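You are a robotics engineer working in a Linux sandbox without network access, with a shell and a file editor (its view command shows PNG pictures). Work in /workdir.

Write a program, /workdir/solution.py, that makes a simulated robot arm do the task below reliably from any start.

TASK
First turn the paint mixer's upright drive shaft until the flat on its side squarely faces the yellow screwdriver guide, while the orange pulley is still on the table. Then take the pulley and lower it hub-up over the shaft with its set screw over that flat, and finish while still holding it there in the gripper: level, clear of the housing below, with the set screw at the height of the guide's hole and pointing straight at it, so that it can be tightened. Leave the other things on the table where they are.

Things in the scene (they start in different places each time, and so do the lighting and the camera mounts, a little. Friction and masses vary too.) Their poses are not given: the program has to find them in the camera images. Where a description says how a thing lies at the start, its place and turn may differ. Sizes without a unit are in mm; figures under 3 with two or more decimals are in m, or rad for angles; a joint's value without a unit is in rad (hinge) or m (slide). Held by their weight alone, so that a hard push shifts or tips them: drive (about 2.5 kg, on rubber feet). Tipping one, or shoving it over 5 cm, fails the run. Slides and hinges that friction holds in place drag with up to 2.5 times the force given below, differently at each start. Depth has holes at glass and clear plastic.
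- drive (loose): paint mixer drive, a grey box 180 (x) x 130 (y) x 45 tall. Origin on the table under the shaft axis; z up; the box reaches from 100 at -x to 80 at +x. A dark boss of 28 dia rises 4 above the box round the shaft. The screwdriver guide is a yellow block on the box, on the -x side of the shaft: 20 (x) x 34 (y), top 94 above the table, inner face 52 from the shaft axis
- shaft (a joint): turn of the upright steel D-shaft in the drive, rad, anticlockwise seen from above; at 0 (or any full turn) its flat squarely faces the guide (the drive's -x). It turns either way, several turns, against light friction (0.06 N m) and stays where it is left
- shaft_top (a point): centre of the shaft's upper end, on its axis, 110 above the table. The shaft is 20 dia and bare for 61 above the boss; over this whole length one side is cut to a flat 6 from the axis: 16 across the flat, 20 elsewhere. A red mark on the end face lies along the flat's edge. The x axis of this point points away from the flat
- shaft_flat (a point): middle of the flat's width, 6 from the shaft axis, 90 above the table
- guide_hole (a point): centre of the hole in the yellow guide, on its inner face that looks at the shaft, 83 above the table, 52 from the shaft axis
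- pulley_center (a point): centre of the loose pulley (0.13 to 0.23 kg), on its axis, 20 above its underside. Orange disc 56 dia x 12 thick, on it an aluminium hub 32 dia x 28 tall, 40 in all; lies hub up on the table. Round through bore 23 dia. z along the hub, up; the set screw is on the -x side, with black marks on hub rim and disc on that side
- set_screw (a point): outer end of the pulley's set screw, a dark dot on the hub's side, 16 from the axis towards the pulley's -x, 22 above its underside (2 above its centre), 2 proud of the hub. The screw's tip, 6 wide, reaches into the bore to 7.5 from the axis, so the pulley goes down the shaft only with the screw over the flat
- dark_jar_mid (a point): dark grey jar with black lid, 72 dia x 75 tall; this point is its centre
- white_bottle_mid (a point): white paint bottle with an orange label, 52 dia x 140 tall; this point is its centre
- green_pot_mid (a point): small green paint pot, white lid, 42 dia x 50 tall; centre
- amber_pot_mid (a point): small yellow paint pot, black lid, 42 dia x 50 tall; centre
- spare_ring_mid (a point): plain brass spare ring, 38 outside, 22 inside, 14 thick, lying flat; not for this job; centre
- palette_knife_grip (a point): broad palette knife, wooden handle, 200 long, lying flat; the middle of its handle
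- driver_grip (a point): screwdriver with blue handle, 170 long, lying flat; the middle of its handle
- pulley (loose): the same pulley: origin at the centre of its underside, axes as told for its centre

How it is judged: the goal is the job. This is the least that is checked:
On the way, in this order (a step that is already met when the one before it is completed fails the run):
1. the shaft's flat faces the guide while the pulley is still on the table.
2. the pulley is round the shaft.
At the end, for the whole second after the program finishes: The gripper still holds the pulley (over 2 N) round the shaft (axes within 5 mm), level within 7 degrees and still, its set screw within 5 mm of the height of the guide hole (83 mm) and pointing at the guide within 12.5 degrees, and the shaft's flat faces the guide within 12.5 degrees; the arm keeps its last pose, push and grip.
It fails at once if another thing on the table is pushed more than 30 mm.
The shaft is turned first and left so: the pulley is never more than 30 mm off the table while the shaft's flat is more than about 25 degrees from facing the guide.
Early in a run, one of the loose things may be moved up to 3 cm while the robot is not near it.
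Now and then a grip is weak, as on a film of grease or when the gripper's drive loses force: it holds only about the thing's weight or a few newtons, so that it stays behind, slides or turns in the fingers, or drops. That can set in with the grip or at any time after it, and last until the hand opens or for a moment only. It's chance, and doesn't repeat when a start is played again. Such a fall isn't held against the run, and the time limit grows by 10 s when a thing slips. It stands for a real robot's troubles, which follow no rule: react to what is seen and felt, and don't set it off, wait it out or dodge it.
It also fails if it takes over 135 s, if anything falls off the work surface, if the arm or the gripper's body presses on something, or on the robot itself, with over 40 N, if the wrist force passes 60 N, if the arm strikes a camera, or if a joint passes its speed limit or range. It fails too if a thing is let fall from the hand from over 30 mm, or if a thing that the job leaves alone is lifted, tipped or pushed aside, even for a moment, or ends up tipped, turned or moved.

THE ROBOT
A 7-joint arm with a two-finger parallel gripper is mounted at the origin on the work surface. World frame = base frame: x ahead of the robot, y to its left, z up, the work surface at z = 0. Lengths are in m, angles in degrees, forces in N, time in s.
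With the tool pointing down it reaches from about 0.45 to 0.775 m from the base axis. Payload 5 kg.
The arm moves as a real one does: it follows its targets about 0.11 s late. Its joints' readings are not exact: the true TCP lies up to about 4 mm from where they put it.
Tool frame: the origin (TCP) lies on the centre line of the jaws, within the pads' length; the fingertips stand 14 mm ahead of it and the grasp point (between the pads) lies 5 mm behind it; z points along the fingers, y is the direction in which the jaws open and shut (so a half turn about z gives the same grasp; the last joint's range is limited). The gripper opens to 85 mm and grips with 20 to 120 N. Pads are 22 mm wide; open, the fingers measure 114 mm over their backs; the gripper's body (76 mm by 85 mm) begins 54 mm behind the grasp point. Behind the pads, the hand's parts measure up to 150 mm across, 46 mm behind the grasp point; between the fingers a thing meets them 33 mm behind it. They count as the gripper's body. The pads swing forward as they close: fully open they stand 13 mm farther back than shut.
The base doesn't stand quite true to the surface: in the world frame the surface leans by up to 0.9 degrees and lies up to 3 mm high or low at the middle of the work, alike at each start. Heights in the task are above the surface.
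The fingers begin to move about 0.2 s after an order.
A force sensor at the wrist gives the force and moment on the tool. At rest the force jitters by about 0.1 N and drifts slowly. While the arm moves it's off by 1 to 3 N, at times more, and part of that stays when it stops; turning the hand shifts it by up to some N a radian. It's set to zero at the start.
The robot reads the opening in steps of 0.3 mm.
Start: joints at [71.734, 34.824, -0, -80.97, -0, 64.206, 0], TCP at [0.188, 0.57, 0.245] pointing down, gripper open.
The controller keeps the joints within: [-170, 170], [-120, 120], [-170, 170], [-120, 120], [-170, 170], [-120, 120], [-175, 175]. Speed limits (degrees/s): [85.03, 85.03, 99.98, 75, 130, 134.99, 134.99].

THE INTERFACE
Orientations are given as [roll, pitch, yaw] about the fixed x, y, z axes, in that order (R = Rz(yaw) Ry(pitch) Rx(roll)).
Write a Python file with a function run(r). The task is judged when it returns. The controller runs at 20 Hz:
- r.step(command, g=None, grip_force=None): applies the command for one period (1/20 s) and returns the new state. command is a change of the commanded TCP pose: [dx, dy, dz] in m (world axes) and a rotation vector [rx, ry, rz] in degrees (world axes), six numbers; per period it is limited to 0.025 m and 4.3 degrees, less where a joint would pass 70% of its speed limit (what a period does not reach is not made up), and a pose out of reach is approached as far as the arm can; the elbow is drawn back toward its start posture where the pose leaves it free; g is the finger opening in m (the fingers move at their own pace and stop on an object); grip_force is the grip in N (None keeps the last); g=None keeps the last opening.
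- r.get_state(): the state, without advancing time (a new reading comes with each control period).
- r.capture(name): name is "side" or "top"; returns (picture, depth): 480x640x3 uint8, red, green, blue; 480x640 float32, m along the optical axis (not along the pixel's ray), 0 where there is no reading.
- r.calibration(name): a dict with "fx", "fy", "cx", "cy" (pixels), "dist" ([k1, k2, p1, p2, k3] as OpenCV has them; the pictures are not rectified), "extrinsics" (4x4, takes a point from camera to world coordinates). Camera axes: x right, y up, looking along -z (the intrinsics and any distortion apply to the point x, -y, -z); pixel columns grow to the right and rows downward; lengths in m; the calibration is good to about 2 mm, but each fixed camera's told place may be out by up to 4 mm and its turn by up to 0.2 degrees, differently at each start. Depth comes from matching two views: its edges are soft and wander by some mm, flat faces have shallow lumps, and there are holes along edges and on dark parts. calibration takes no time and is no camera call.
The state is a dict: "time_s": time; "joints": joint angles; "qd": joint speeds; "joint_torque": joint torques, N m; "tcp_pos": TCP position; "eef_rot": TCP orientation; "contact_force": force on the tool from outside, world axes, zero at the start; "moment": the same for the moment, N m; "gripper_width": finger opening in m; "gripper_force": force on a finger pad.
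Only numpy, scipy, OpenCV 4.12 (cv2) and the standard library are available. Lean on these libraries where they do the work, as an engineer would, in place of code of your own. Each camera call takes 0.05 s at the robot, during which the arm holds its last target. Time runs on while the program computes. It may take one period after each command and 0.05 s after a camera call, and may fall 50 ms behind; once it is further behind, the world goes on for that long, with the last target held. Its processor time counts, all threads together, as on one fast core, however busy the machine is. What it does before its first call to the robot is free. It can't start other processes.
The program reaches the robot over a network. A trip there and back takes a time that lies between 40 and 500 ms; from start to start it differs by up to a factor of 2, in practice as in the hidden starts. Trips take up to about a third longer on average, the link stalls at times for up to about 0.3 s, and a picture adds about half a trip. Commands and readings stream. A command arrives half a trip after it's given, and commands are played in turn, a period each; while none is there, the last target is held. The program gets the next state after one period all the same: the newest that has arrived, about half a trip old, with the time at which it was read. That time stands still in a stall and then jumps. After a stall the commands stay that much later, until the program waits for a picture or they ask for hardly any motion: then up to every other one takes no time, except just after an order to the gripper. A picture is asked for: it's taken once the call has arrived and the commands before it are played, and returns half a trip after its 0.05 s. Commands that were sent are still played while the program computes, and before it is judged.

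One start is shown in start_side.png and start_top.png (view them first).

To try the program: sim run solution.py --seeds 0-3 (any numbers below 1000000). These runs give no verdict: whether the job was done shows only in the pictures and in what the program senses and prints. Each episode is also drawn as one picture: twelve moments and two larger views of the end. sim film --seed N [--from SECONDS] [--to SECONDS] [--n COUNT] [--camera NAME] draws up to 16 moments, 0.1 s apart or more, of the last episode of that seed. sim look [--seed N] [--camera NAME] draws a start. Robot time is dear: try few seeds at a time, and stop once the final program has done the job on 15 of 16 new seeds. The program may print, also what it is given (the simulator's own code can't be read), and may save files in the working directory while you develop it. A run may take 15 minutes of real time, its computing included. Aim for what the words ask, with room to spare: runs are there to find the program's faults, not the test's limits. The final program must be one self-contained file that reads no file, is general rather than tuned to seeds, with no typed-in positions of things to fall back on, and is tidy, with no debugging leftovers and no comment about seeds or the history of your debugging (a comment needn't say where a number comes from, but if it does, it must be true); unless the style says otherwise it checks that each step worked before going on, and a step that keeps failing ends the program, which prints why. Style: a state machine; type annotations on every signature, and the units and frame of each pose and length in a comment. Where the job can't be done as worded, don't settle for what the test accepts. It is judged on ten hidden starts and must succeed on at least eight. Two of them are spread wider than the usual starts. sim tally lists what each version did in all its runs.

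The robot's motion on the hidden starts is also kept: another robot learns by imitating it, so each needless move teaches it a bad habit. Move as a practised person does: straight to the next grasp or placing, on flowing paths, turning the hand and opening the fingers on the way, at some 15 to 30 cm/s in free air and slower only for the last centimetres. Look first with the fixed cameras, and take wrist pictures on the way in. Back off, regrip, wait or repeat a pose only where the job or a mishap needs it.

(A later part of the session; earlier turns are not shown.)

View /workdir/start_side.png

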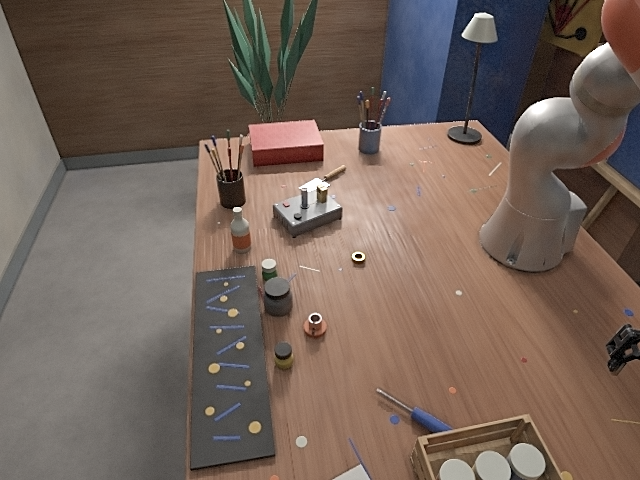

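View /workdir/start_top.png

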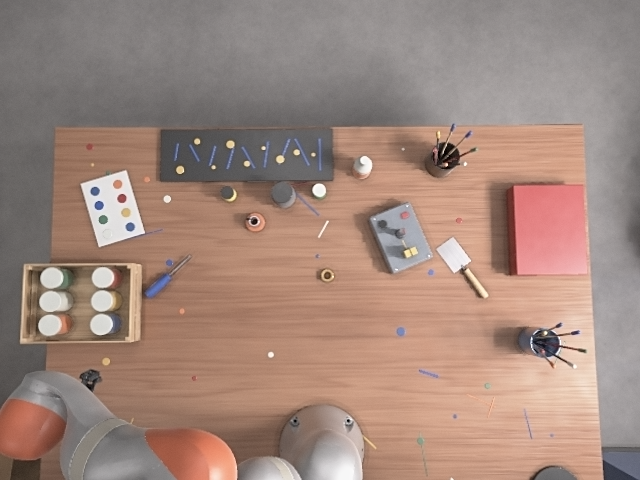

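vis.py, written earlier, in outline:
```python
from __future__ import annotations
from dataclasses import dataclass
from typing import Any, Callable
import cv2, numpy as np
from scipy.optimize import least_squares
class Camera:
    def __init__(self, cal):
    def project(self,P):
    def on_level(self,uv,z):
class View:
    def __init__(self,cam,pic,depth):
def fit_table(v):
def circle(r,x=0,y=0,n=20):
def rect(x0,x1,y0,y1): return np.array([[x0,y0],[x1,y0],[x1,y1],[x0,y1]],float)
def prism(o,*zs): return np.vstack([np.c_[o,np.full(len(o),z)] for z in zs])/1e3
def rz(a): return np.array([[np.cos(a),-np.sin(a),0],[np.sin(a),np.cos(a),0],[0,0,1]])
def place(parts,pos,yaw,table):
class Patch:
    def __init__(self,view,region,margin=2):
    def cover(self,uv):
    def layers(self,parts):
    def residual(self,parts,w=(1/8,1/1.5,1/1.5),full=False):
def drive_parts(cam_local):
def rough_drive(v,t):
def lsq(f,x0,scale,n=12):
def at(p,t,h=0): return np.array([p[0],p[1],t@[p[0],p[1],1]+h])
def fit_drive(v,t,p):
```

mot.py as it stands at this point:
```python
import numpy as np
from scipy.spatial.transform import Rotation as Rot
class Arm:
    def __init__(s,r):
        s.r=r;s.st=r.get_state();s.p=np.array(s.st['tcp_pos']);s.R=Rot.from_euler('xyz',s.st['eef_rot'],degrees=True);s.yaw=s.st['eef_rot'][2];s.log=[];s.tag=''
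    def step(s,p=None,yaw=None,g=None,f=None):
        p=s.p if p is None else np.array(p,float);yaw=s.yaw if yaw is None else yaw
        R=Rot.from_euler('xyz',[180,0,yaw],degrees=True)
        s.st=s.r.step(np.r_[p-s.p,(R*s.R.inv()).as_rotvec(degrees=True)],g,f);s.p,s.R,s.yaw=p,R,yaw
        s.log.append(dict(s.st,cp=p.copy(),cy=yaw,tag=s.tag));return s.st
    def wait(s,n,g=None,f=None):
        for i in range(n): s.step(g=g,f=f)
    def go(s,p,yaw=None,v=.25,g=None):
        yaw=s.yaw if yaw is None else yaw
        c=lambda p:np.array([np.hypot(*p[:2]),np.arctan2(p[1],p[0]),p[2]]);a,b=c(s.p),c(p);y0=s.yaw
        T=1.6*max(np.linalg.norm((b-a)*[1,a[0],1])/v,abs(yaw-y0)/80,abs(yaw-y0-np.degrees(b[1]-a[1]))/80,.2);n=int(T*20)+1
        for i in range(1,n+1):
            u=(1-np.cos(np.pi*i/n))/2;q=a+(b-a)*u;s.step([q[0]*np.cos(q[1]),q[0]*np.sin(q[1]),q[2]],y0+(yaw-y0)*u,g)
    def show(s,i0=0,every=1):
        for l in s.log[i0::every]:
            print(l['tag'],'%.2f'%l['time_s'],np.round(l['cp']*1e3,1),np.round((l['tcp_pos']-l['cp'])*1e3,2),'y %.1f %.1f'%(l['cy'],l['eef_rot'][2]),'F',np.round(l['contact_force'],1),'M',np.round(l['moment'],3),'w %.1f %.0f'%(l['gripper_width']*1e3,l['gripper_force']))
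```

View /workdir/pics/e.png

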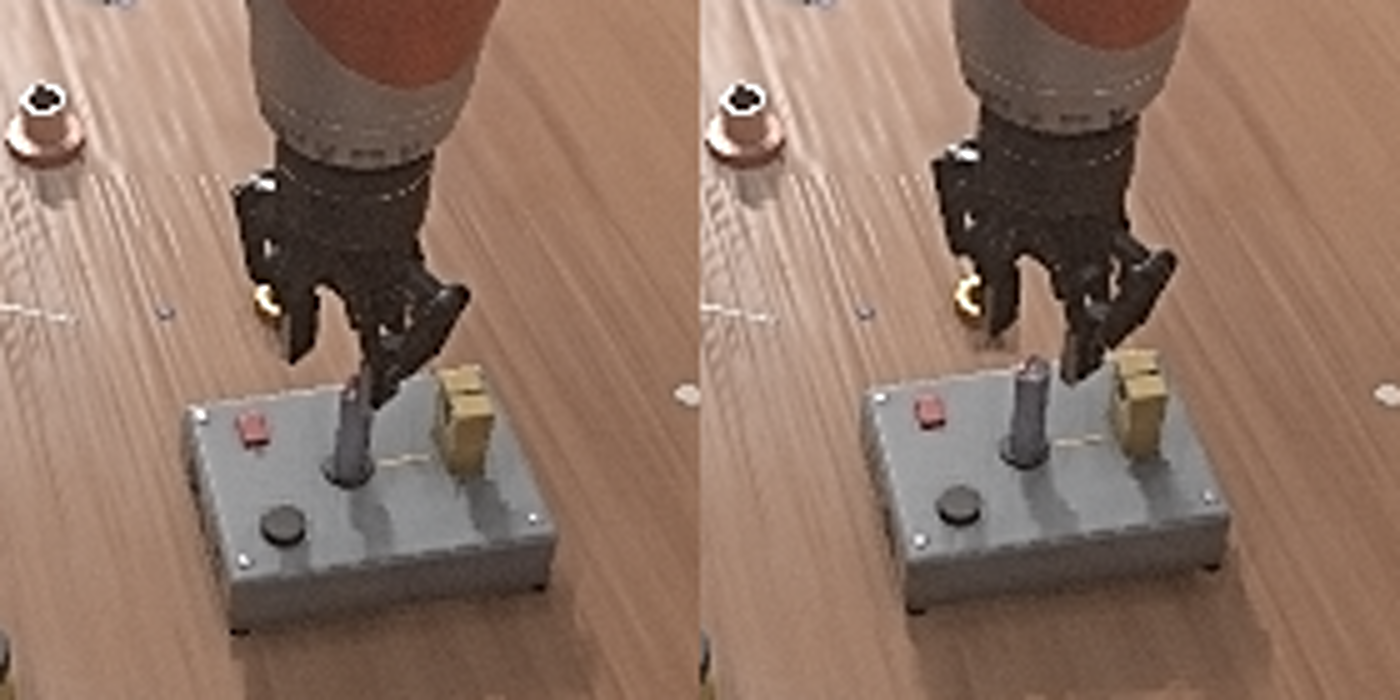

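```bash
cd /workdir; python3 -c "
import cv2,numpy as np
a=cv2.imread('pics/film_17_4.png')
f=[a[225*(i//4)+95:225*(i//4)+170,300*(i%4)+140:300*(i%4)+215] for i in range(4,12)]
cv2.imwrite('pics/e.png',cv2.resize(np.vstack([np.hstack(f[:4]),np.hstack(f[4:])]),None,fx=5,fy=5,interpolation=2))"; sim tally
```

View /workdir/pics/e.png

```text
version 1, probe.py: 1 runs, on seeds 0; peak wrist force 0 N, highest fall 0 mm, largest shift of a thing to be left alone 0 mm
version 2, probe.py: 15 runs, on seeds 1-15; peak wrist force 0 N, highest fall 0 mm, largest shift of a thing to be left alone 0 mm
version 3, e1.py: 1 runs, on seeds 4; peak wrist force 69 N, highest fall 0 mm, largest shift of a thing to be left alone 0 mm
version 4, e0.py: 1 runs, on seeds 4; peak wrist force 3 N, highest fall 0 mm, largest shift of a thing to be left alone 0 mm
The program as it stands hasn't run.
```

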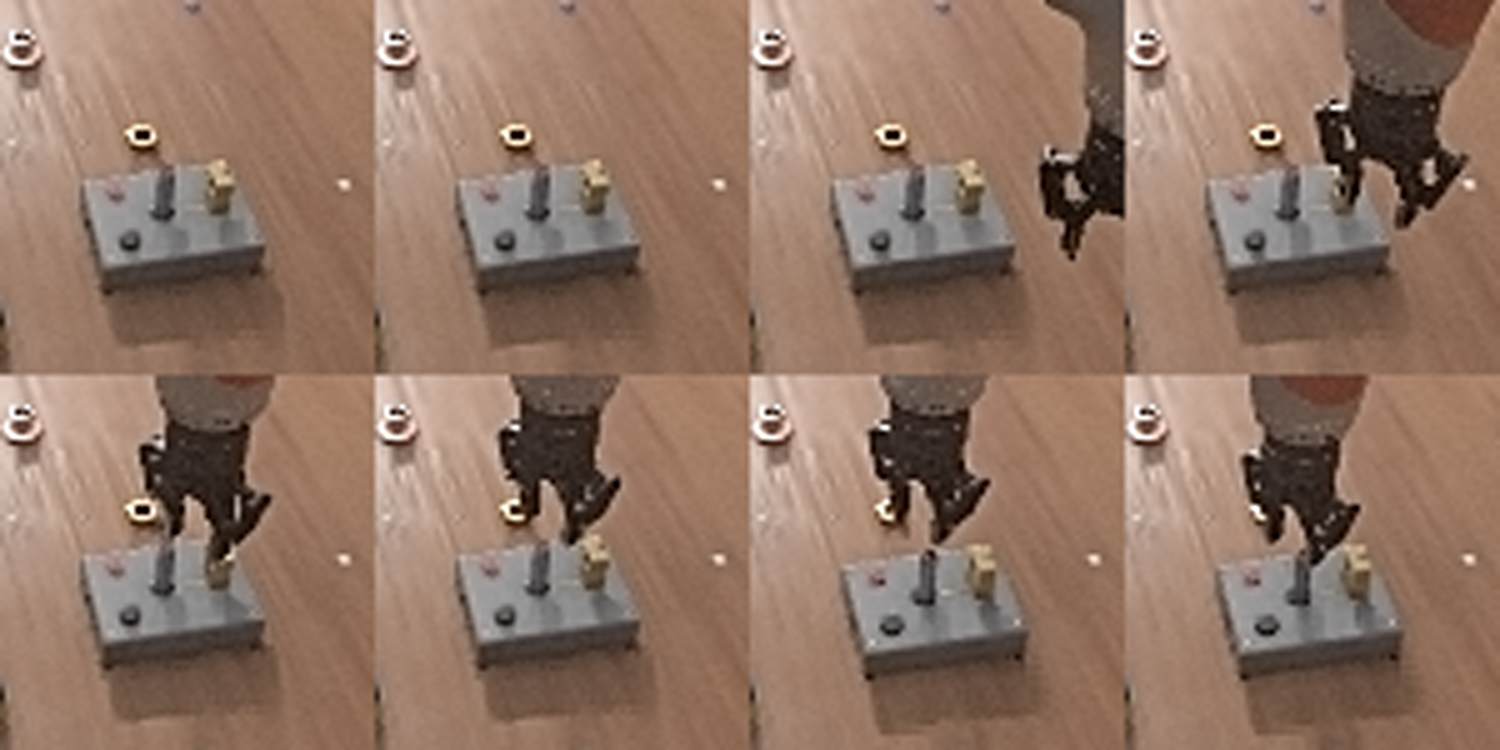

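```bash
cd /workdir; cat >> vis.py <<'E'
def heights(v,t): return np.where(v.valid,v.cloud[...,2]-v.cloud[...,:2]@t[:2].astype('f4')-t[2],np.nan)
def rough_drive(v,t):
    h=heights(v,t);P=v.cloud;Y,Cr,Cb=cv2.split(v.ycc)
    area=(P[...,0]>.2)&(P[...,0]<.85)&(abs(P[...,1])<.6)
    m=area&(h>.062)&(h<.105)&(Cb<-.12*Y)&(Cr<-.75*Cb)&(Cr>0)
    n,lab,st,_=cv2.connectedComponentsWithStats(m.astype('u1'))
    best=(-1e9,None)
    for i in np.flatnonzero(st[1:,4]>=12)+1:
        g=P[lab==i][:,:2].mean(0)
        near=(abs(P[...,0]-g[0])<.17)&(abs(P[...,1]-g[1])<.17)&(h<.06)
        q=(P[near][:,:2]-g)[::3];w=np.where(h[near][::3]>.03,1.,-1.)
        a=np.radians(np.arange(0,360,3));x=q@[np.cos(a),np.sin(a)]-.062;y=q@[-np.sin(a),np.cos(a)]
        s=w@((abs(x+.01)<.09)&(abs(y)<.065));k=s.argmax()
        if s[k]>best[0]: best=(s[k],np.r_[g+.062*np.array([np.cos(a[k]),np.sin(a[k])]),(a[k]+np.pi)%(2*np.pi)-np.pi])
    return best[1]
E
cat > v.py <<'E'
from vis import *
import vis,pickle,time
for k in range(16):
    d=pickle.load(open(f'data/p{k}.pkl','rb'))
    ct,cs=Camera(d['top_cal']),Camera(d['side_cal'])
    v=View(ct,*d['top'][0]);s=View(cs,*d['side'][0]);t=fit_table(v);ts=fit_table(s)
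    t0=time.process_time();p0=rough_drive(v,t);p,c,pa,parts=fit_drive(v,t,p0);t1=time.process_time()
    ps0=rough_drive(s,ts);ps,c2,_,_=fit_drive(s,ts,ps0);ps2=fit_drive(s,ts,p)[0]
    f=lambda q:np.round(q*[1e3,1e3,57.3],1)
    print(k,f(p-p0),f(ps-ps0),f(ps-ps2),f(ps-p),round(c,2),round(c2,2),round(t1-t0,2))
E
OPENBLAS_NUM_THREADS=1 python3 v.py
cat > e1.py <<'E'
import sys;sys.path.insert(0,'/workdir')
from vis import *
from mot import *
import pickle
np.set_printoptions(suppress=True,linewidth=200)
def run(r):
    ct=Camera(r.calibration('top'));cs=Camera(r.calibration('side'));v=View(ct,*r.capture('top'));t=fit_table(v)
    s=View(cs,*r.capture('side'));ts=fit_table(s);ps=fit_drive(s,ts,rough_drive(s,ts))[0]
    p=fit_drive(v,t,rough_drive(v,t))[0];m=mark(v,t,p);print(p,m,t)
    a=Arm(r);S=np.r_[p[:2],.104]
    yaw=m[0]+90;az=np.degrees(np.arctan2(p[1],p[0]));yaw=(yaw-az+90)%180-90+az
    a.tag='go';a.go(S+[0,0,.028],yaw,g=.05);a.wait(4)
    s=View(cs,*r.capture('side'));ps2=fit_drive(s,ts,rough_drive(s,ts))[0];print('moved',ps2-ps);S[:2]+=(ps2-ps)[:2]
    a.go(S+[0,0,.028]);a.go(S,v=.1);a.wait(15)
    i0=len(a.log)-2;a.tag='close';F0=a.st['contact_force'].copy()
    def adm():
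        d=np.clip((a.st['contact_force']-F0)*1e-5,-2e-4,2e-4);d[2]=0;return a.p+d
    try:
      for i in range(70): a.step(adm(),g=0,f=20)
      a.tag='hard'
      for i in range(40): a.step(adm(),g=0,f=80)
      a.tag='turn';y0=a.yaw;sg=1 if y0<az else -1
      for i in range(110): a.step(adm(),y0+sg*min(i*1.5,120))
      a.tag='open';a.wait(25,.045)
    finally: a.show(i0,3)
E
sim run e1.py --seeds 4-4
```

```text
0 [ 1.3  0.  -2.7] [-1.8 -2.8  3.7] [ 0.  0. -0.] [-0.3 -1.6  0.4] 0.34 0.63 0.06
1 [ 1.2 -0.8 -1.4] [-3.8 -2.7  4.6] [ 0. -0. -0.] [ -0.3 -10.6   0. ] 0.4 0.87 0.05
seed 4: ran (21.61 s, 0.15 s of it while the program computed)
  peaks (forces smoothed over 0.04 s; joint_speed as a share of its limit): {'wrist_N': 23.89, 'joint_speed': 0.23}
  printed:
    [ 0.50302423  0.18098394 -0.04182801] (np.float64(-58.726358503529056), np.float64(3.4406705016989636), np.float64(12.405052902918404), np.float64(2.353096272711911)) [ 0.00461174 -0.00352466 -0.00699493]
    moved [-0.00004428  0.00025517 -0.00136904]
    go 7.51 [503.  181.2 104. ] [-0.08 -0.03  0.  ] y 31.3 31.3 F [-0.1  1.  -0.1] M [ 0.024  0.008 -0.01 ] w 49.9 0
    close 7.67 [503.  181.2 104. ] [-0.04 -0.   -0.04] y 31.3 31.3 F [-0.1  0.9 -0. ] M [ 0.029  0.005 -0.006] w 49.9 0
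    close 7.81 [503.  181.2 104. ] [ 0.   -0.05 -0.  ] y 31.3 31.3 F [-0.1  0.9 -0.1] M [ 0.023  0.002 -0.002] w 49.9 0
    close 7.94 [503.  181.2 104. ] [-0.03 -0.06 -0.05] y 31.3 31.3 F [-0.1  0.9 -0. ] M [ 0.03   0.    -0.004] w 49.9 0
    close 8.07 [503.  181.2 104. ] [-0.02  0.   -0.01] y 31.3 31.3 F [-0.1  0.9 -0.1] M [ 0.026  0.01  -0.006] w 49.9 0
    close 8.26 [503.  181.2 104. ] [-0.03 -0.03 -0.01] y 31.3 31.3 F [-0.   1.1 -0.2] M [ 0.025  0.004 -0.006] w 47.6 0
    close 8.38 [503.  181.2 104. ] [-0.03 -0.01 -0.02] y 31.3 31.3 F [ 0.   0.9 -0.2] M [ 0.03   0.005 -0.008] w 29.3 0
    close 8.54 [503.1 181.1 104. ] [ 0.43 -0.37  0.24] y 31.3 31.2 F [ 3.9 -6.4  7.6] M [-1.625 -0.867  0.102] w 18.1 21
    close 8.69 [503.2 180.9 104. ] [ 0.3  -0.05  0.25] y 31.3 31.3 F [ 4.1 -6.4  7.5] M [-1.609 -0.866  0.108] w 18.1 21
    close 8.86 [503.3 180.6 104. ] [0.18 0.14 0.26] y 31.3 31.2 F [ 4.  -6.5  7.4] M [-1.621 -0.871  0.108] w 18.1 21
    close 8.99 [503.4 180.4 104. ] [0.09 0.34 0.24] y 31.3 31.2 F [ 3.9 -6.3  7.5] M [-1.601 -0.853  0.103] w 18.1 21
    close 9.14 [503.6 180.2 104. ] [-0.01  0.46  0.23] y 31.3 31.3 F [ 2.9 -4.8  7.8] M [-1.226 -0.629  0.092] w 18.1 21
    close 9.28 [503.6 180.1 104. ] [-0.04  0.51  0.21] y 31.3 31.3 F [ 1.9 -2.7  7.7] M [-0.837 -0.405  0.085] w 18.1 21
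    close 9.40 [503.7 180.  104. ] [-0.05  0.59  0.24] y 31.3 31.3 F [ 0.9 -1.3  8.1] M [-0.522 -0.221  0.079] w 18.1 21
    close 9.62 [503.7 179.9 104. ] [-0.03  0.49  0.22] y 31.3 31.3 F [-0.8  1.4  8.6] M [0.046 0.119 0.061] w 18.1 21
    close 9.76 [503.7 180.  104. ] [-0.03  0.4   0.2 ] y 31.3 31.3 F [-1.6  2.8  8.7] M [0.368 0.301 0.055] w 18.1 21
    close 9.91 [503.6 180.  104. ] [0.09 0.26 0.21] y 31.3 31.3 F [-2.2  3.9  8.9] M [0.595 0.434 0.06 ] w 18.1 21
    close 10.06 [503.6 180.1 104. ] [0.18 0.12 0.19] y 31.3 31.3 F [-2.5  4.7  8.8] M [0.742 0.498 0.054] w 18.1 21
    close 10.20 [503.5 180.3 104. ] [0.22 0.01 0.19] y 31.3 31.3 F [-2.4  4.8  8.7] M [0.772 0.475 0.055] w 18.1 21
    close 10.34 [503.4 180.4 104. ] [ 0.3  -0.09  0.2 ] y 31.3 31.3 F [-2.   4.3  8.5] M [0.695 0.399 0.05 ] w 18.1 21
    close 10.48 [503.4 180.5 104. ] [ 0.35 -0.11  0.23] y 31.3 31.3 F [-1.5  3.8  8.3] M [0.579 0.288 0.058] w 18.1 21
    close 10.61 [503.3 180.6 104. ] [ 0.36 -0.19  0.19] y 31.3 31.3 F [-0.9  3.2  8.2] M [0.431 0.176 0.055] w 18.1 21
    close 10.81 [503.3 180.6 104. ] [ 0.34 -0.21  0.18] y 31.3 31.3 F [-0.2  1.8  7.8] M [0.149 0.004 0.069] w 18.1 21
    close 10.96 [503.3 180.6 104. ] [ 0.35 -0.19  0.23] y 31.3 31.3 F [0.4 0.9 7.7] M [-0.051 -0.113  0.073] w 18.1 21
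    hard 11.10 [503.3 180.6 104. ] [ 0.32 -0.1   0.22] y 31.3 31.3 F [0.7 0.2 7.7] M [-0.202 -0.183  0.08 ] w 18.1 21
    hard 11.22 [503.4 180.6 104. ] [ 0.25 -0.05  0.24] y 31.3 31.3 F [ 0.9 -0.4  7.6] M [-0.327 -0.239  0.076] w 18.1 21
    hard 11.39 [503.4 180.5 104. ] [0.21 0.   0.21] y 31.3 31.3 F [ 1.1 -0.8  7.5] M [-0.424 -0.264  0.081] w 18.1 21
    hard 11.55 [503.4 180.5 104. ] [0.19 0.04 0.21] y 31.3 31.3 F [ 1.1 -1.   7.7] M [-0.452 -0.253  0.074] w 18.1 21
    hard 11.71 [503.4 180.4 104. ] [0.24 0.19 0.4 ] y 31.3 31.3 F [-1.1 -0.3 14.9] M [-0.458  0.19   0.094] w 16.1 78
    hard 11.85 [503.4 180.4 104. ] [0.21 0.21 0.35] y 31.3 31.3 F [-1.5 -0.1 15.2] M [-0.404  0.252  0.097] w 16.1 78
    hard 12.00 [503.4 180.4 104. ] [0.29 0.16 0.35] y 31.3 31.3 F [-1.8  0.3 15.3] M [-0.324  0.329  0.09 ] w 16.1 78
    hard 12.17 [503.3 180.4 104. ] [0.33 0.21 0.35] y 31.3 31.3 F [-2.1  0.8 15.5] M [-0.209  0.403  0.095] w 16.1 78
    hard 12.30 [503.2 180.4 104. ] [0.46 0.2  0.39] y 31.3 31.3 F [-1.9  1.3 14.9] M [-0.11   0.337  0.083] w 16.1 78
    hard 12.46 [503.2 180.4 104. ] [0.51 0.16 0.4 ] y 31.3 31.3 F [-1.4  1.6 14.6] M [-0.048  0.244  0.089] w 16.1 78
    hard 12.59 [503.2 180.4 104. ] [0.52 0.16 0.4 ] y 31.3 31.3 F [-1.   1.8 14.2] M [-0.009  0.153  0.088] w 16.1 78
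    hard 12.74 [503.1 180.4 104. ] [0.49 0.08 0.41] y 31.3 31.3 F [-0.4  1.8 13.6] M [0.014 0.035 0.082] w 16.1 78
    hard 12.85 [503.1 180.5 104. ] [0.46 0.05 0.36] y 31.3 31.3 F [-0.2  1.9 13.6] M [ 0.013 -0.024  0.085] w 16.1 78
    hard 13.05 [503.1 180.5 104. ] [0.48 0.07 0.41] y 31.3 31.3 F [ 0.3  1.7 13.3] M [-0.03  -0.137  0.089] w 16.1 78
    turn 13.20 [503.2 180.5 104. ] [0.45 0.02 0.4 ] y 28.3 31.3 F [ 0.8  1.4 13. ] M [-0.092 -0.216  0.089] w 16.1 78
    turn 13.36 [503.2 180.5 104. ] [0.39 0.06 0.38] y 23.8 31.3 F [ 0.8  1.1 12.9] M [-0.152 -0.237  0.095] w 16.1 78
    turn 13.47 [503.2 180.5 104. ] [0.38 0.06 0.38] y 19.3 31.3 F [ 0.9  1.  12.9] M [-0.192 -0.243  0.095] w 16.1 78
    turn 13.66 [503.2 180.5 104. ] [0.31 0.09 0.36] y 14.8 30.6 F [ 0.4  1.1 13.5] M [-0.194 -0.202  0.106] w 16.1 78
    turn 13.80 [503.3 180.5 104. ] [0.37 0.07 0.4 ] y 10.3 26.9 F [ 1.1  0.1 13.3] M [-0.287 -0.285  0.108] w 16.1 78
    turn 13.94 [503.3 180.5 104. ] [0.38 0.11 0.41] y 5.8 22.7 F [ 1.8  0.  13.1] M [-0.336 -0.418  0.11 ] w 16.1 78
    turn 14.11 [503.4 180.5 104. ] [0.42 0.09 0.44] y 1.3 17.8 F [ 3.3  0.5 13. ] M [-0.394 -0.55   0.106] w 16.1 78
    turn 14.26 [503.5 180.5 104. ] [0.4  0.07 0.44] y -3.2 13.4 F [ 3.5 -0.4 13. ] M [-0.455 -0.685  0.111] w 16.1 78
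    turn 14.42 [503.6 180.4 104. ] [0.39 0.06 0.45] y -7.7 8.7 F [ 4.4 -0.7 13.2] M [-0.492 -0.8    0.106] w 16.1 78
    turn 14.55 [503.7 180.4 104. ] [0.33 0.1  0.45] y -12.2 4.7 F [ 4.3 -0.7 13.4] M [-0.541 -0.858  0.108] w 16.1 78
    turn 14.72 [503.8 180.3 104. ] [0.3  0.04 0.45] y -16.7 -0.2 F [ 4.4 -0.8 13. ] M [-0.612 -0.856  0.111] w 16.1 78
    turn 14.87 [504.  180.2 104. ] [0.25 0.16 0.46] y -21.2 -4.5 F [ 4.8 -1.4 13.6] M [-0.655 -0.824  0.097] w 16.1 78
    turn 14.99 [504.1 180.2 104. ] [0.21 0.12 0.49] y -25.7 -7.7 F [ 3.8 -1.5 14.1] M [-0.668 -0.766  0.106] w 16.1 78
    turn 15.13 [504.2 180.1 104. ] [0.19 0.13 0.46] y -30.2 -11.8 F [ 3.9 -1.2 14.4] M [-0.692 -0.669  0.11 ] w 16.1 78
    turn 15.28 [504.3 180.  104. ] [0.16 0.21 0.45] y -34.7 -16.3 F [ 3.1 -2.3 15.8] M [-0.733 -0.552  0.104] w 16.1 78
    turn 15.45 [504.4 179.9 104. ] [0.16 0.15 0.47] y -39.2 -21.3 F [ 2.2 -1.9 17. ] M [-0.749 -0.397  0.099] w 16.1 78
    turn 15.61 [504.5 179.8 104. ] [0.19 0.2  0.47] y -43.7 -26.1 F [ 1.7 -2.2 17.3] M [-0.793 -0.258  0.104] w 16.1 78
    turn 15.76 [504.6 179.7 104. ] [0.27 0.19 0.49] y -48.2 -30.6 F [ 1.2 -2.6 17.8] M [-0.836 -0.135  0.103] w 16.1 78
    turn 15.90 [504.6 179.6 104. ] [0.31 0.18 0.5 ] y -52.7 -34.8 F [ 0.5 -3.2 18.9] M [-0.86  -0.021  0.106] w 16.1 78
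    turn 15.98 [504.6 179.5 104. ] [0.26 0.31 0.5 ] y -57.2 -37.3 F [-0.  -3.1 18.8] M [-0.871  0.049  0.104] w 16.1 78
    turn 16.21 [504.6 179.4 104. ] [0.35 0.22 0.49] y -61.7 -44.1 F [-1.1 -2.8 20. ] M [-0.919  0.163  0.107] w 16.1 78
    turn 16.37 [504.6 179.3 104. ] [0.41 0.24 0.51] y -66.2 -48.8 F [-0.5 -3.1 20.1] M [-0.938  0.205  0.101] w 16.1 78
    turn 16.50 [504.6 179.1 104. ] [0.46 0.28 0.51] y -70.7 -52.8 F [-0.8 -3.3 20.9] M [-0.942  0.222  0.1  ] w 16.1 78
    turn 16.66 [504.5 179.  104. ] [0.48 0.3  0.51] y -75.2 -57.6 F [-0.6 -3.5 20.7] M [-0.942  0.235  0.101] w 16.1 78
    turn 16.81 [504.5 178.9 104. ] [0.47 0.35 0.54] y -79.7 -62.1 F [-1.1 -3.1 21.6] M [-0.946  0.244  0.1  ] w 16.1 78
    turn 16.96 [504.5 178.7 104. ] [0.47 0.3  0.51] y -84.2 -66.6 F [-1.1 -3.  22. ] M [-0.941  0.25   0.1  ] w 16.1 78
    turn 17.08 [504.5 178.6 104. ] [0.43 0.34 0.49] y -88.7 -70.3 F [-0.8 -3.1 21.8] M [-0.935  0.261  0.102] w 16.1 78
    turn 17.26 [504.5 178.5 104. ] [0.46 0.29 0.52] y -88.7 -75.6 F [-1.1 -3.2 22.1] M [-0.881  0.303  0.097] w 16.1 78
    turn 17.38 [504.4 178.4 104. ] [0.49 0.32 0.53] y -88.7 -79.3 F [-1.4 -2.9 22.7] M [-0.874  0.346  0.099] w 16.1 78
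    turn 17.57 [504.4 178.3 104. ] [0.46 0.33 0.54] y -88.7 -84.8 F [-1.9 -2.3 23.2] M [-0.866  0.424  0.095] w 16.1 78
    turn 17.69 [504.3 178.2 104. ] [0.51 0.31 0.55] y -88.7 -88.0 F [-1.5 -2.8 23.3] M [-0.96   0.398  0.085] w 16.1 78
    turn 17.87 [504.3 178.1 104. ] [0.53 0.35 0.53] y -88.7 -88.7 F [-1.2 -1.3 21.9] M [-0.599  0.325  0.085] w 16.1 78
    turn 18.02 [504.3 178.  104. ] [0.55 0.34 0.54] y -88.7 -88.7 F [-0.7 -0.1 21. ] M [-0.377  0.244  0.086] w 16.1 78
    turn 18.14 [504.3 178.  104. ] [0.53 0.36 0.53] y -88.7 -88.7 F [-0.4  0.6 20.4] M [-0.206  0.163  0.081] w 16.1 78
    turn 18.31 [504.3 178.  104. ] [0.48 0.33 0.53] y -88.7 -88.7 F [ 0.2  1.7 19.4] M [0.037 0.047 0.075] w 16.1 78
    turn 18.45 [504.3 178.  104. ] [0.49 0.22 0.52] y -88.7 -88.7 F [ 0.4  2.5 18.8] M [ 0.186 -0.022  0.076] w 16.1 78
    open 18.62 [504.3 178.1 104. ] [0.45 0.21 0.51] y -88.7 -88.7 F [ 0.9  2.9 18.2] M [ 0.29  -0.082  0.081] w 16.1 78
    open 18.76 [504.3 178.1 104. ] [0.44 0.23 0.53] y -88.7 -88.7 F [ 1.   3.2 17.9] M [ 0.317 -0.105  0.071] w 16.1 78
    open 18.90 [504.3 178.1 104. ] [0.42 0.19 0.49] y -88.7 -88.7 F [ 0.8  2.9 17.8] M [ 0.297 -0.111  0.067] w 16.1 78
    open 19.06 [504.3 178.1 104. ] [0.46 0.2  0.5 ] y -88.7 -88.7 F [ 0.9  2.7 17.7] M [ 0.219 -0.09   0.075] w 16.1 78
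    open 19.20 [504.3 178.1 104. ] [0.42 0.21 0.49] y -88.7 -88.7 F [ 0.8  2.3 17.8] M [ 0.177 -0.08   0.079] w 16.1 78
    open 19.33 [504.3 178.1 104. ] [0.05 0.03 0.07] y -88.7 -88.7 F [1.8 1.4 0. ] M [ 0.042 -0.048 -0.028] w 27.0 0
    open 19.52 [504.3 178.1 104. ] [ 0.01 -0.03 -0.02] y -88.7 -88.7 F [ 1.9  1.8 -0. ] M [ 0.051 -0.056 -0.032] w 45.1 0
    open 19.66 [504.3 178.1 104. ] [-0.02 -0.05 -0.04] y -88.7 -88.7 F [1.9 1.8 0. ] M [ 0.057 -0.055 -0.031] w 45.1 0
    open 19.79 [504.3 178.1 104. ] [-0.04 -0.05 -0.03] y -88.7 -88.7 F [1.9 1.8 0.1] M [ 0.05  -0.058 -0.031] w 45.1 0
seed 4 drawn, picture: /workdir/pics/film_19_4.png
1 run
Traceback (most recent call last):
  File "/workdir/v.py", line 8, in <module>
    ps0=rough_drive(s,ts);ps,c2,_,_=fit_drive(s,ts,ps0);ps2=fit_drive(s,ts,p)[0]
                                    ~~~~~~~~~^^^^^^^^^^
  File "/workdir/vis.py", line 91, in fit_drive
    parts=drive_parts(rz(-p[2])@(v.cam.origin-at(p,t)))
                          ~^^^
TypeError: 'NoneType' object is not subscriptable
```

```bash
cd /workdir; sed -i 's/m=area&(h>.062)&(h<.105)&(Cb<-.12\*Y)&(Cr<-.75\*Cb)&(Cr>0)/m=area\&(h>.058)\&(h<.105)\&(Cb<-.08*Y)\&(Cr<-.9*Cb)\&(Cr>0)/; s/st\[1:,4\]>=12/st[1:,4]>=8/' vis.py; cat >> vis.py <<'E'
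def pulley_parts():
    return [prism(circle(28,n=28),0,12),prism(circle(28,n=28),12),prism(circle(16),12,40),prism(circle(16),40),prism(circle(11.5),40)]
def sample(v,P,ch=0):
    uv=v.cam.project(P).astype('f4').reshape(P.shape[0],-1,2)
    return cv2.remap(v.ycc[...,ch],uv,None,cv2.INTER_CUBIC)
def rough_pulley(v,t):
    h=np.nan_to_num(heights(v,t));P=v.cloud;Y=np.log(v.ycc[...,0]+10)
    px=v.cam.K[0,0]/(v.cam.origin[2]-.04)/1e3
    rr=np.hypot(*np.mgrid[-16:17,-16:17])/px
    def ring(im,a,b):
        k=((rr>=a)&(rr<b)).astype('f4');return cv2.filter2D(im.astype('f4'),-1,k/k.sum())
    contrast=ring(Y,12.5,15.5)-ring(Y,0,9)
    hub=ring(h,0,16);disc=ring(h,22,28);out=ring(h,36,46)
    area=(P[...,0]>.2)&(P[...,0]<.85)&(abs(P[...,1])<.6)
    s=contrast*area*(hub-out>.015)*(hub<.05)*(out<.012)
    vv,uu=np.unravel_index(s.argmax(),s.shape)
    s2=s.copy();s2[vv-8:vv+8,uu-8:uu+8]=0
    return v.cam.on_level([uu,vv],t@[P[vv,uu,0],P[vv,uu,1],1]+.04)[0,:2],(s.max(),s2.max(),hub[vv,uu],disc[vv,uu],out[vv,uu])
def fit_pulley(v,t,p):
    parts=pulley_parts();pa=Patch(v,place(parts,at(p,t),0,t),1)
    p,c=lsq(lambda q:pa.residual(place(parts,at(q,t),0,t)),p,np.array([.001,.001]),10)
    return p,c
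def screw_score(v,t,p):
    a=np.radians(np.arange(0,360,3));out=[]
    for rs,z in(([19,21,23,25],12),([13,14.5],40)):
        Q=np.array([[[r*np.cos(b),r*np.sin(b),z] for b in a] for r in rs])/1e3
        W=place([Q.reshape(-1,3)],at(p,t),0,t)[0].reshape(Q.shape)
        y=np.log(np.maximum(sample(v,W),0)+10);k=5 if z==12 else 8
        d=np.minimum(np.roll(y,k,1),np.roll(y,-k,1))-y
        if z==12:
            c=v.cam.origin-at(p,t);e=c[:2]/c[2]*.028;s=np.clip(-(Q[...,:2]@e)/(e@e),0,1)
            d=d*(np.linalg.norm(Q[...,:2]+s[...,None]*e,axis=-1)>.018)
        out.append(np.maximum(d,0).mean(0))
    return a,out
E
cat > v.py <<'E'
from vis import *
import vis,pickle,time
ims=[]
for k in range(16):
    d=pickle.load(open(f'data/p{k}.pkl','rb'))
    ct,cs=Camera(d['top_cal']),Camera(d['side_cal'])
    v=View(ct,*d['top'][0]);s=View(cs,*d['side'][0]);t=fit_table(v);ts=fit_table(s)
    p0=rough_drive(v,t);p,c,pa,parts=fit_drive(v,t,p0)
    ps0=rough_drive(s,ts);ps,c2,_,_=fit_drive(s,ts,ps0);ps2=fit_drive(s,ts,p)[0]
    f=lambda q:np.round(q*[1e3,1e3,57.3][:len(q)],1)
    print(k,f(p-p0),f(ps-ps0),f(ps-ps2),f(ps-p),round(c,2),round(c2,2))
    q0,inf=rough_pulley(v,t);q,c=fit_pulley(v,t,q0);qs,c2=fit_pulley(s,ts,q+(ps-p)[:2])
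    a,o=screw_score(v,t,q);_,o2=screw_score(s,ts,qs)
    print('   P',f(q),f(q-q0),f(qs-q),np.round(inf,3),[(round(np.degrees(a[x.argmax()])),round(float(x.max()),2)) for x in o+o2])
    b=a[(sum(o)+sum(o2)).argmax()]
    for vv,qq,tt in((v,q,t),(s,qs,ts)):
        c=vv.cam.project(at(qq,tt,.02))[0].round().astype(int)
        im=cv2.resize(vv.rgb[c[1]-18:c[1]+18,c[0]-18:c[0]+18],None,fx=6,fy=6,interpolation=2)
        for P in place([prism(circle(11.5),40),prism(circle(28),12),np.array([[np.cos(b)*r,np.sin(b)*r,.012] for r in(.03,.033,.036)])],at(qq,tt),0,tt):
            for u in vv.cam.project(P): cv2.circle(im,tuple(((u-c+18.5)*6).astype(int).tolist()),1,(0,255,0),-1)
        ims.append(im)
cv2.imwrite('pics/z.png',np.vstack([np.hstack(ims[i:i+8]) for i in range(0,32,8)])[...,::-1])
E
OPENBLAS_NUM_THREADS=1 python3 v.py
```

View /workdir/pics/z.png

```text
0 [ 0.7 -1.1 -2.7] [-1.6 -1.1  3.7] [ 0. -0. -0.] [-0.3 -1.7  0.4] 0.34 0.64
   P [ 595.5 -262.3] [-0.1  0.3] [2.2 1.6] [1.84  0.6   0.024 0.009 0.   ] [(69, 0.73), (66, 0.82), (72, 0.74), (72, 0.98)]
1 [ 1.1 -1.3 -1.4] [-3.6 -2.1  4.6] [-0. -0. -0.] [ -0.4 -10.6  -0. ] 0.4 0.87
   P [ 625.9 -166.1] [ 1.7 -0.2] [ 1.  -7.6] [ 1.595  0.354  0.014  0.004 -0.002] [(177, 0.64), (174, 0.28), (180, 0.69), (183, 0.66)]
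2 [-0.2  0.4  0.8] [ 3.6 -0.8  9.3] [ 0.2  1.4 -1.7] [1.5 3.2 2.5] 0.56 2.07
   P [601.8 190.1] [-0.2  0.5] [2.2 2.7] [ 1.731e+00  6.040e-01  2.100e-02  7.000e-03 -1.000e-03] [(135, 0.39), (135, 0.57), (138, 0.63), (138, 0.87)]
3 [1.  1.3 0.2] [-4.4  3.6  6.3] [ 0. -0.  0.] [2.8 5.5 0.1] 0.41 0.88
   P [ 685.7 -152.8] [ 1.5 -1.5] [2.5 8.7] [1.748 0.474 0.019 0.01  0.   ] [(45, 0.4), (45, 0.77), (48, 0.34), (45, 0.13)]
4 [ 0.  -2.3 -2.4] [-2.6 -3.5  4.5] [ 0.  -0.1  0. ] [-1.4 -9.3  0.9] 0.37 1.09
   P [ 592.2 -170.8] [-0.6  0.3] [ 1.5 -7.1] [ 1.388  0.442  0.022  0.009 -0.   ] [(273, 0.73), (273, 0.82), (111, 0.1), (273, 0.43)]
5 [-1.6 -2.4 -0.7] [-1.4 -0.3  5.5] [0. 0. 0.] [ 2.  -0.3  0.2] 0.43 1.13
   P [ 643.8 -184.5] [-0.1 -0.2] [3.7 6.1] [ 1.559  0.396  0.02   0.008 -0.   ] [(135, 0.75), (132, 0.66), (138, 0.77), (255, 0.21)]
6 [1.5 0.5 2.2] [ 1.9 -0.8 10.7] [1.2 0.  0. ] [-3.1 -0.6  2.5] 0.39 1.82
   P [539.1 135.8] [ 1.7 -0.8] [-2.3  3.6] [ 1.155  0.532  0.019  0.008 -0.002] [(0, 0.45), (3, 0.58), (354, 1.06), (351, 1.07)]
7 [ 1.6 -1.8 -0.5] [1.  0.1 5.3] [ 0.8  0.5 -0.6] [ 1.3  1.1 -0.2] 0.49 0.83
   P [ 590.2 -122.5] [ 0.7 -1.6] [2.  2.7] [ 1.658  0.589  0.017  0.005 -0.002] [(75, 0.88), (75, 0.89), (75, 0.38), (78, 0.68)]
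8 [0.2 1.  1.7] [-1.2  0.8  7.8] [ 0.  -0.  -0.1] [-1.4 -2.9  0.1] 0.39 1.27
   P [564.5 144.2] [-0.6 -0.2] [ 0.3 -1. ] [ 1.715  0.657  0.015  0.006 -0.   ] [(141, 0.47), (144, 0.78), (144, 0.61), (144, 1.01)]
9 [-0.  -2.1 -2.3] [-5.6 -0.6  4.5] [ 0. -0.  0.] [-4.7  0.2  0.8] 0.39 0.94
   P [ 684.5 -161.8] [ 4.5 -0.5] [-1.8  3.4] [ 1.195e+00  5.440e-01  1.500e-02  6.000e-03 -1.000e-03] [(165, 0.8), (165, 0.85), (165, 0.34), (171, 0.71)]
10 [-0.2 -1.8 -2.1] [-0.5 -3.4  5.4] [-0.   0.  -0.1] [ 5.1 -4.2  1.5] 0.42 1.17
   P [ 603.1 -236.7] [1.7 1.1] [ 7.7 -0.6] [1.345e+00 5.850e-01 2.200e-02 9.000e-03 1.000e-03] [(51, 0.26), (54, 0.97), (57, 0.06), (48, 0.46)]
11 [1.2 1.8 3.2] [ 3.2 -2.8 10.6] [3.3 9.6 3.7] [12.4  0.3  1.4] 0.54 1.66
   P [555.  205.3] [-1.1 -0.3] [10.6  0.6] [ 1.812  0.593  0.021  0.01  -0.   ] [(327, 0.72), (324, 0.63), (324, 0.29), (327, 0.69)]
12 [-0.1 -0.8 -0.4] [ 0.7 -2.4  3.3] [ 0.2 -0.3 -0.2] [ 2.7 -4.6  0.6] 0.46 1.17
   P [ 576.1 -145.4] [ 1.4 -0.9] [4.5 0.2] [1.961e+00 3.880e-01 1.700e-02 1.000e-02 1.000e-03] [(222, 0.84), (222, 0.7), (60, 0.2), (231, 0.34)]
13 [-1.6 -2.4 -1.9] [-1.8 -1.9  4.1] [0. 0. 0.] [-7.4 -4.8  0. ] 0.27 0.8
   P [ 492.5 -153.4] [-0.7  0.4] [-6.5 -1.8] [ 1.193e+00  5.070e-01  1.800e-02  8.000e-03 -1.000e-03] [(213, 0.73), (213, 0.77), (42, 0.06), (222, 0.35)]
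14 [ 1.  -1.  -0.4] [-3.  -0.   5.7] [0. 0. 0.] [ 3.2 -6.9  0.1] 0.46 0.92
   P [ 634.3 -294.4] [0.7 1.2] [ 3.6 -5.5] [1.531e+00 5.470e-01 2.000e-02 8.000e-03 1.000e-03] [(192, 0.9), (186, 0.61), (192, 0.61), (201, 0.44)]
15 [ 0.6 -0.5 -1.2] [-0.9 -2.8  5. ] [ 0.   0.1 -0. ] [ 1.5 -0.7  0.2] 0.36 1.16
   P [ 654.4 -132.1] [-0.9  1.1] [1.5 2.5] [ 1.123e+00  5.150e-01  1.600e-02  5.000e-03 -1.000e-03] [(48, 0.33), (48, 0.65), (45, 0.62), (45, 0.26)]
```

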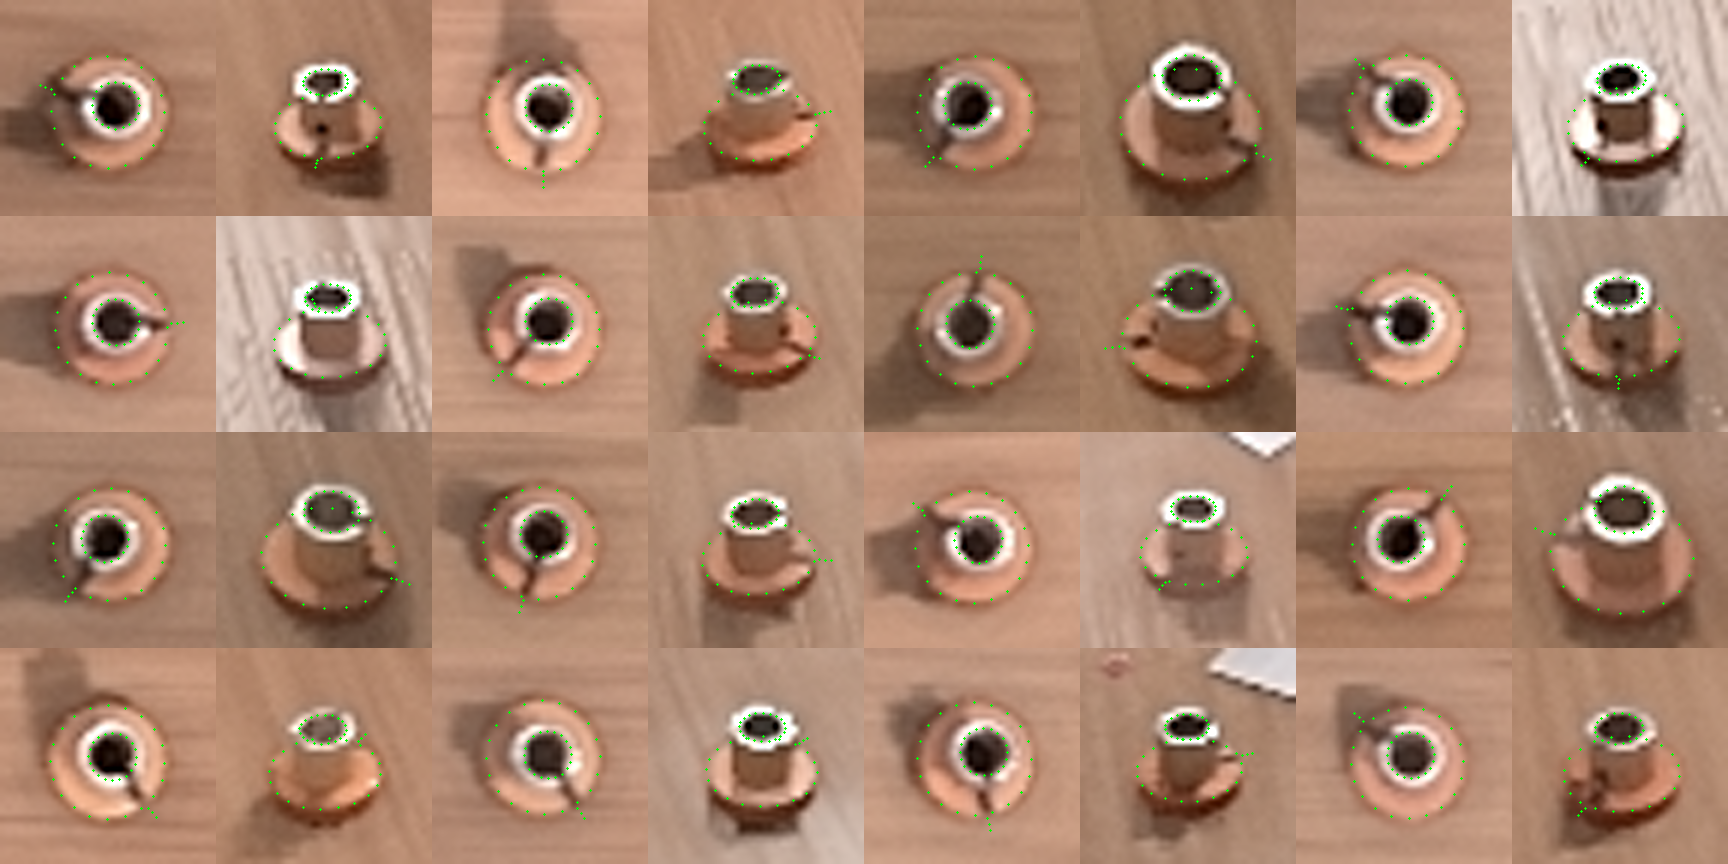

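```bash
cd /workdir; cat > v.py <<'E'
from vis import *
import vis,pickle,time
np.set_printoptions(suppress=True,linewidth=200,precision=2)
def parts_of(m,cl):
    G=GUIDE
    g=[prism(G[[i,(i+1)%4]],45,m[9]) for i,n in enumerate([(0,-1),(1,0),(0,1),(-1,0)]) if (cl[:2]-G[i]/1e3)@n>.05]
    B=rect(-100,80,-65,65);K=circle(m[2],m[0],m[1]);U=rect(m[4]-m[6],m[4]+m[6],m[5]-m[7],m[5]+m[7])
    return [prism(B,3,45),prism(B,45)],[prism(rect(-50,-17,-1.5,1.5),45),prism(K,45,m[3]),prism(K,m[3]),prism(U,45,m[8]),prism(circle(14),45,49),prism(circle(10),49,110),prism(circle(10),110)]+g+[prism(G,m[9])]
V=[]
for k in range(16):
    d=pickle.load(open(f'data/p{k}.pkl','rb'))
    ct,cs=Camera(d['top_cal']),Camera(d['side_cal'])
    v=View(ct,*d['top'][0]);s=View(cs,*d['side'][0]);t=fit_table(v);ts=fit_table(s)
    p=fit_drive(v,t,rough_drive(v,t))[0];V+=[[v,t,p],[s,ts,p.copy()]]
m=np.array([45,35,12,53,45,-35,7,10,49,94.])
def res(e,m,p):
    b,f=parts_of(m,rz(-e[2][2])@(e[0].cam.origin-at(e[2],e[1])));return e[3].residual(place(b+f,at(p,e[1]),p[2],e[1]))
for it in range(4):
    for e in V:
      for j in range(2):
        v,t,p=e[:3];b,f=parts_of(m,rz(-p[2])@(v.cam.origin-at(p,t)));e[3:]=[Patch(v,place(f,at(p,t),p[2],t),3)]
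        e[2],c=lsq(lambda q:res(e,m,q),p,np.array([.001,.001,.015]),10)
    m,c=lsq(lambda m:np.concatenate([res(e,m,e[2]) for e in V]),m,np.ones(10),6);print(m,c)
ims=[]
for k in range(16):
    e=V[2*k+1];print(k,(e[2]-V[2*k][2])*[1e3,1e3,57.3],np.array(mark(*V[2*k][:3])))
    v,t,p=e[:3];c=v.cam.project(at(p,t,.06))[0].round().astype(int)
    im=cv2.resize(v.rgb[c[1]-32:c[1]+32,c[0]-45:c[0]+45],None,fx=5,fy=5,interpolation=2)
    b,f=parts_of(m,rz(-p[2])@(v.cam.origin-at(p,t)))
    for P in place(b+f,at(p,t),p[2],t): cv2.polylines(im,[cv2.convexHull(((v.cam.project(P)-c+[45.5,32.5])*5).astype('i4'))],True,(0,255,0))
    ims.append(im)
cv2.imwrite('pics/z.png',np.vstack([np.hstack(ims[i:i+4]) for i in range(0,16,4)])[...,::-1])
E
OPENBLAS_NUM_THREADS=1 python3 v.py
```

View /workdir/pics/z.png

```text
[ 44.98  35.99  11.83  53.86  44.96 -35.46   7.01   9.37  51.23  94.3 ] 0.5058555182540051
[ 44.93  35.94  11.78  53.96  44.91 -35.55   6.96   9.29  51.74  94.51] 0.5068604973135693
[ 44.92  35.88  11.74  54.11  44.85 -35.6    6.94   9.26  51.92  94.58] 0.5052742574672567
[ 44.94  35.82  11.74  54.21  44.81 -35.65   6.94   9.23  52.07  94.62] 0.5048675532728357
0 [-0.   -0.65  0.59] [-83.49   3.42   8.76   2.51]
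1 [ 0.6  -9.26  0.1 ] [-101.      3.94    9.23    2.24]
2 [ 1.79  3.31 -0.49] [49.57  2.08 16.11  2.65]
3 [3.87 6.45 0.17] [-22.22   3.34   9.44   2.21]
4 [-0.2  -5.63  0.45] [-58.69   3.63  12.38   2.35]
5 [2.78 1.25 0.19] [137.6    2.66   9.46   2.24]
6 [-3.29  2.38 -0.  ] [-152.75    3.      7.8     2.66]
7 [1.13 2.43 0.03] [-37.13   3.99  13.69   2.18]
8 [-0.08 -1.2  -0.48] [16.28  3.04 10.8   2.16]
9 [-3.64  0.73  0.68] [-22.08   3.06  10.48   2.26]
10 [ 6.7  -0.36 -0.08] [-132.43    4.88    7.74    2.43]
11 [12.22 -0.16  0.66] [20.62  1.53 13.9   2.42]
12 [ 3.14 -2.42  0.08] [102.16   2.4   15.41   2.33]
13 [-7.07 -3.94 -0.21] [150.98   1.71  12.53   2.5 ]
14 [ 3.84 -6.15  0.21] [43.36  2.59  9.66  2.24]
15 [2.11 1.94 0.03] [-113.59    3.49   12.13    2.48]
```

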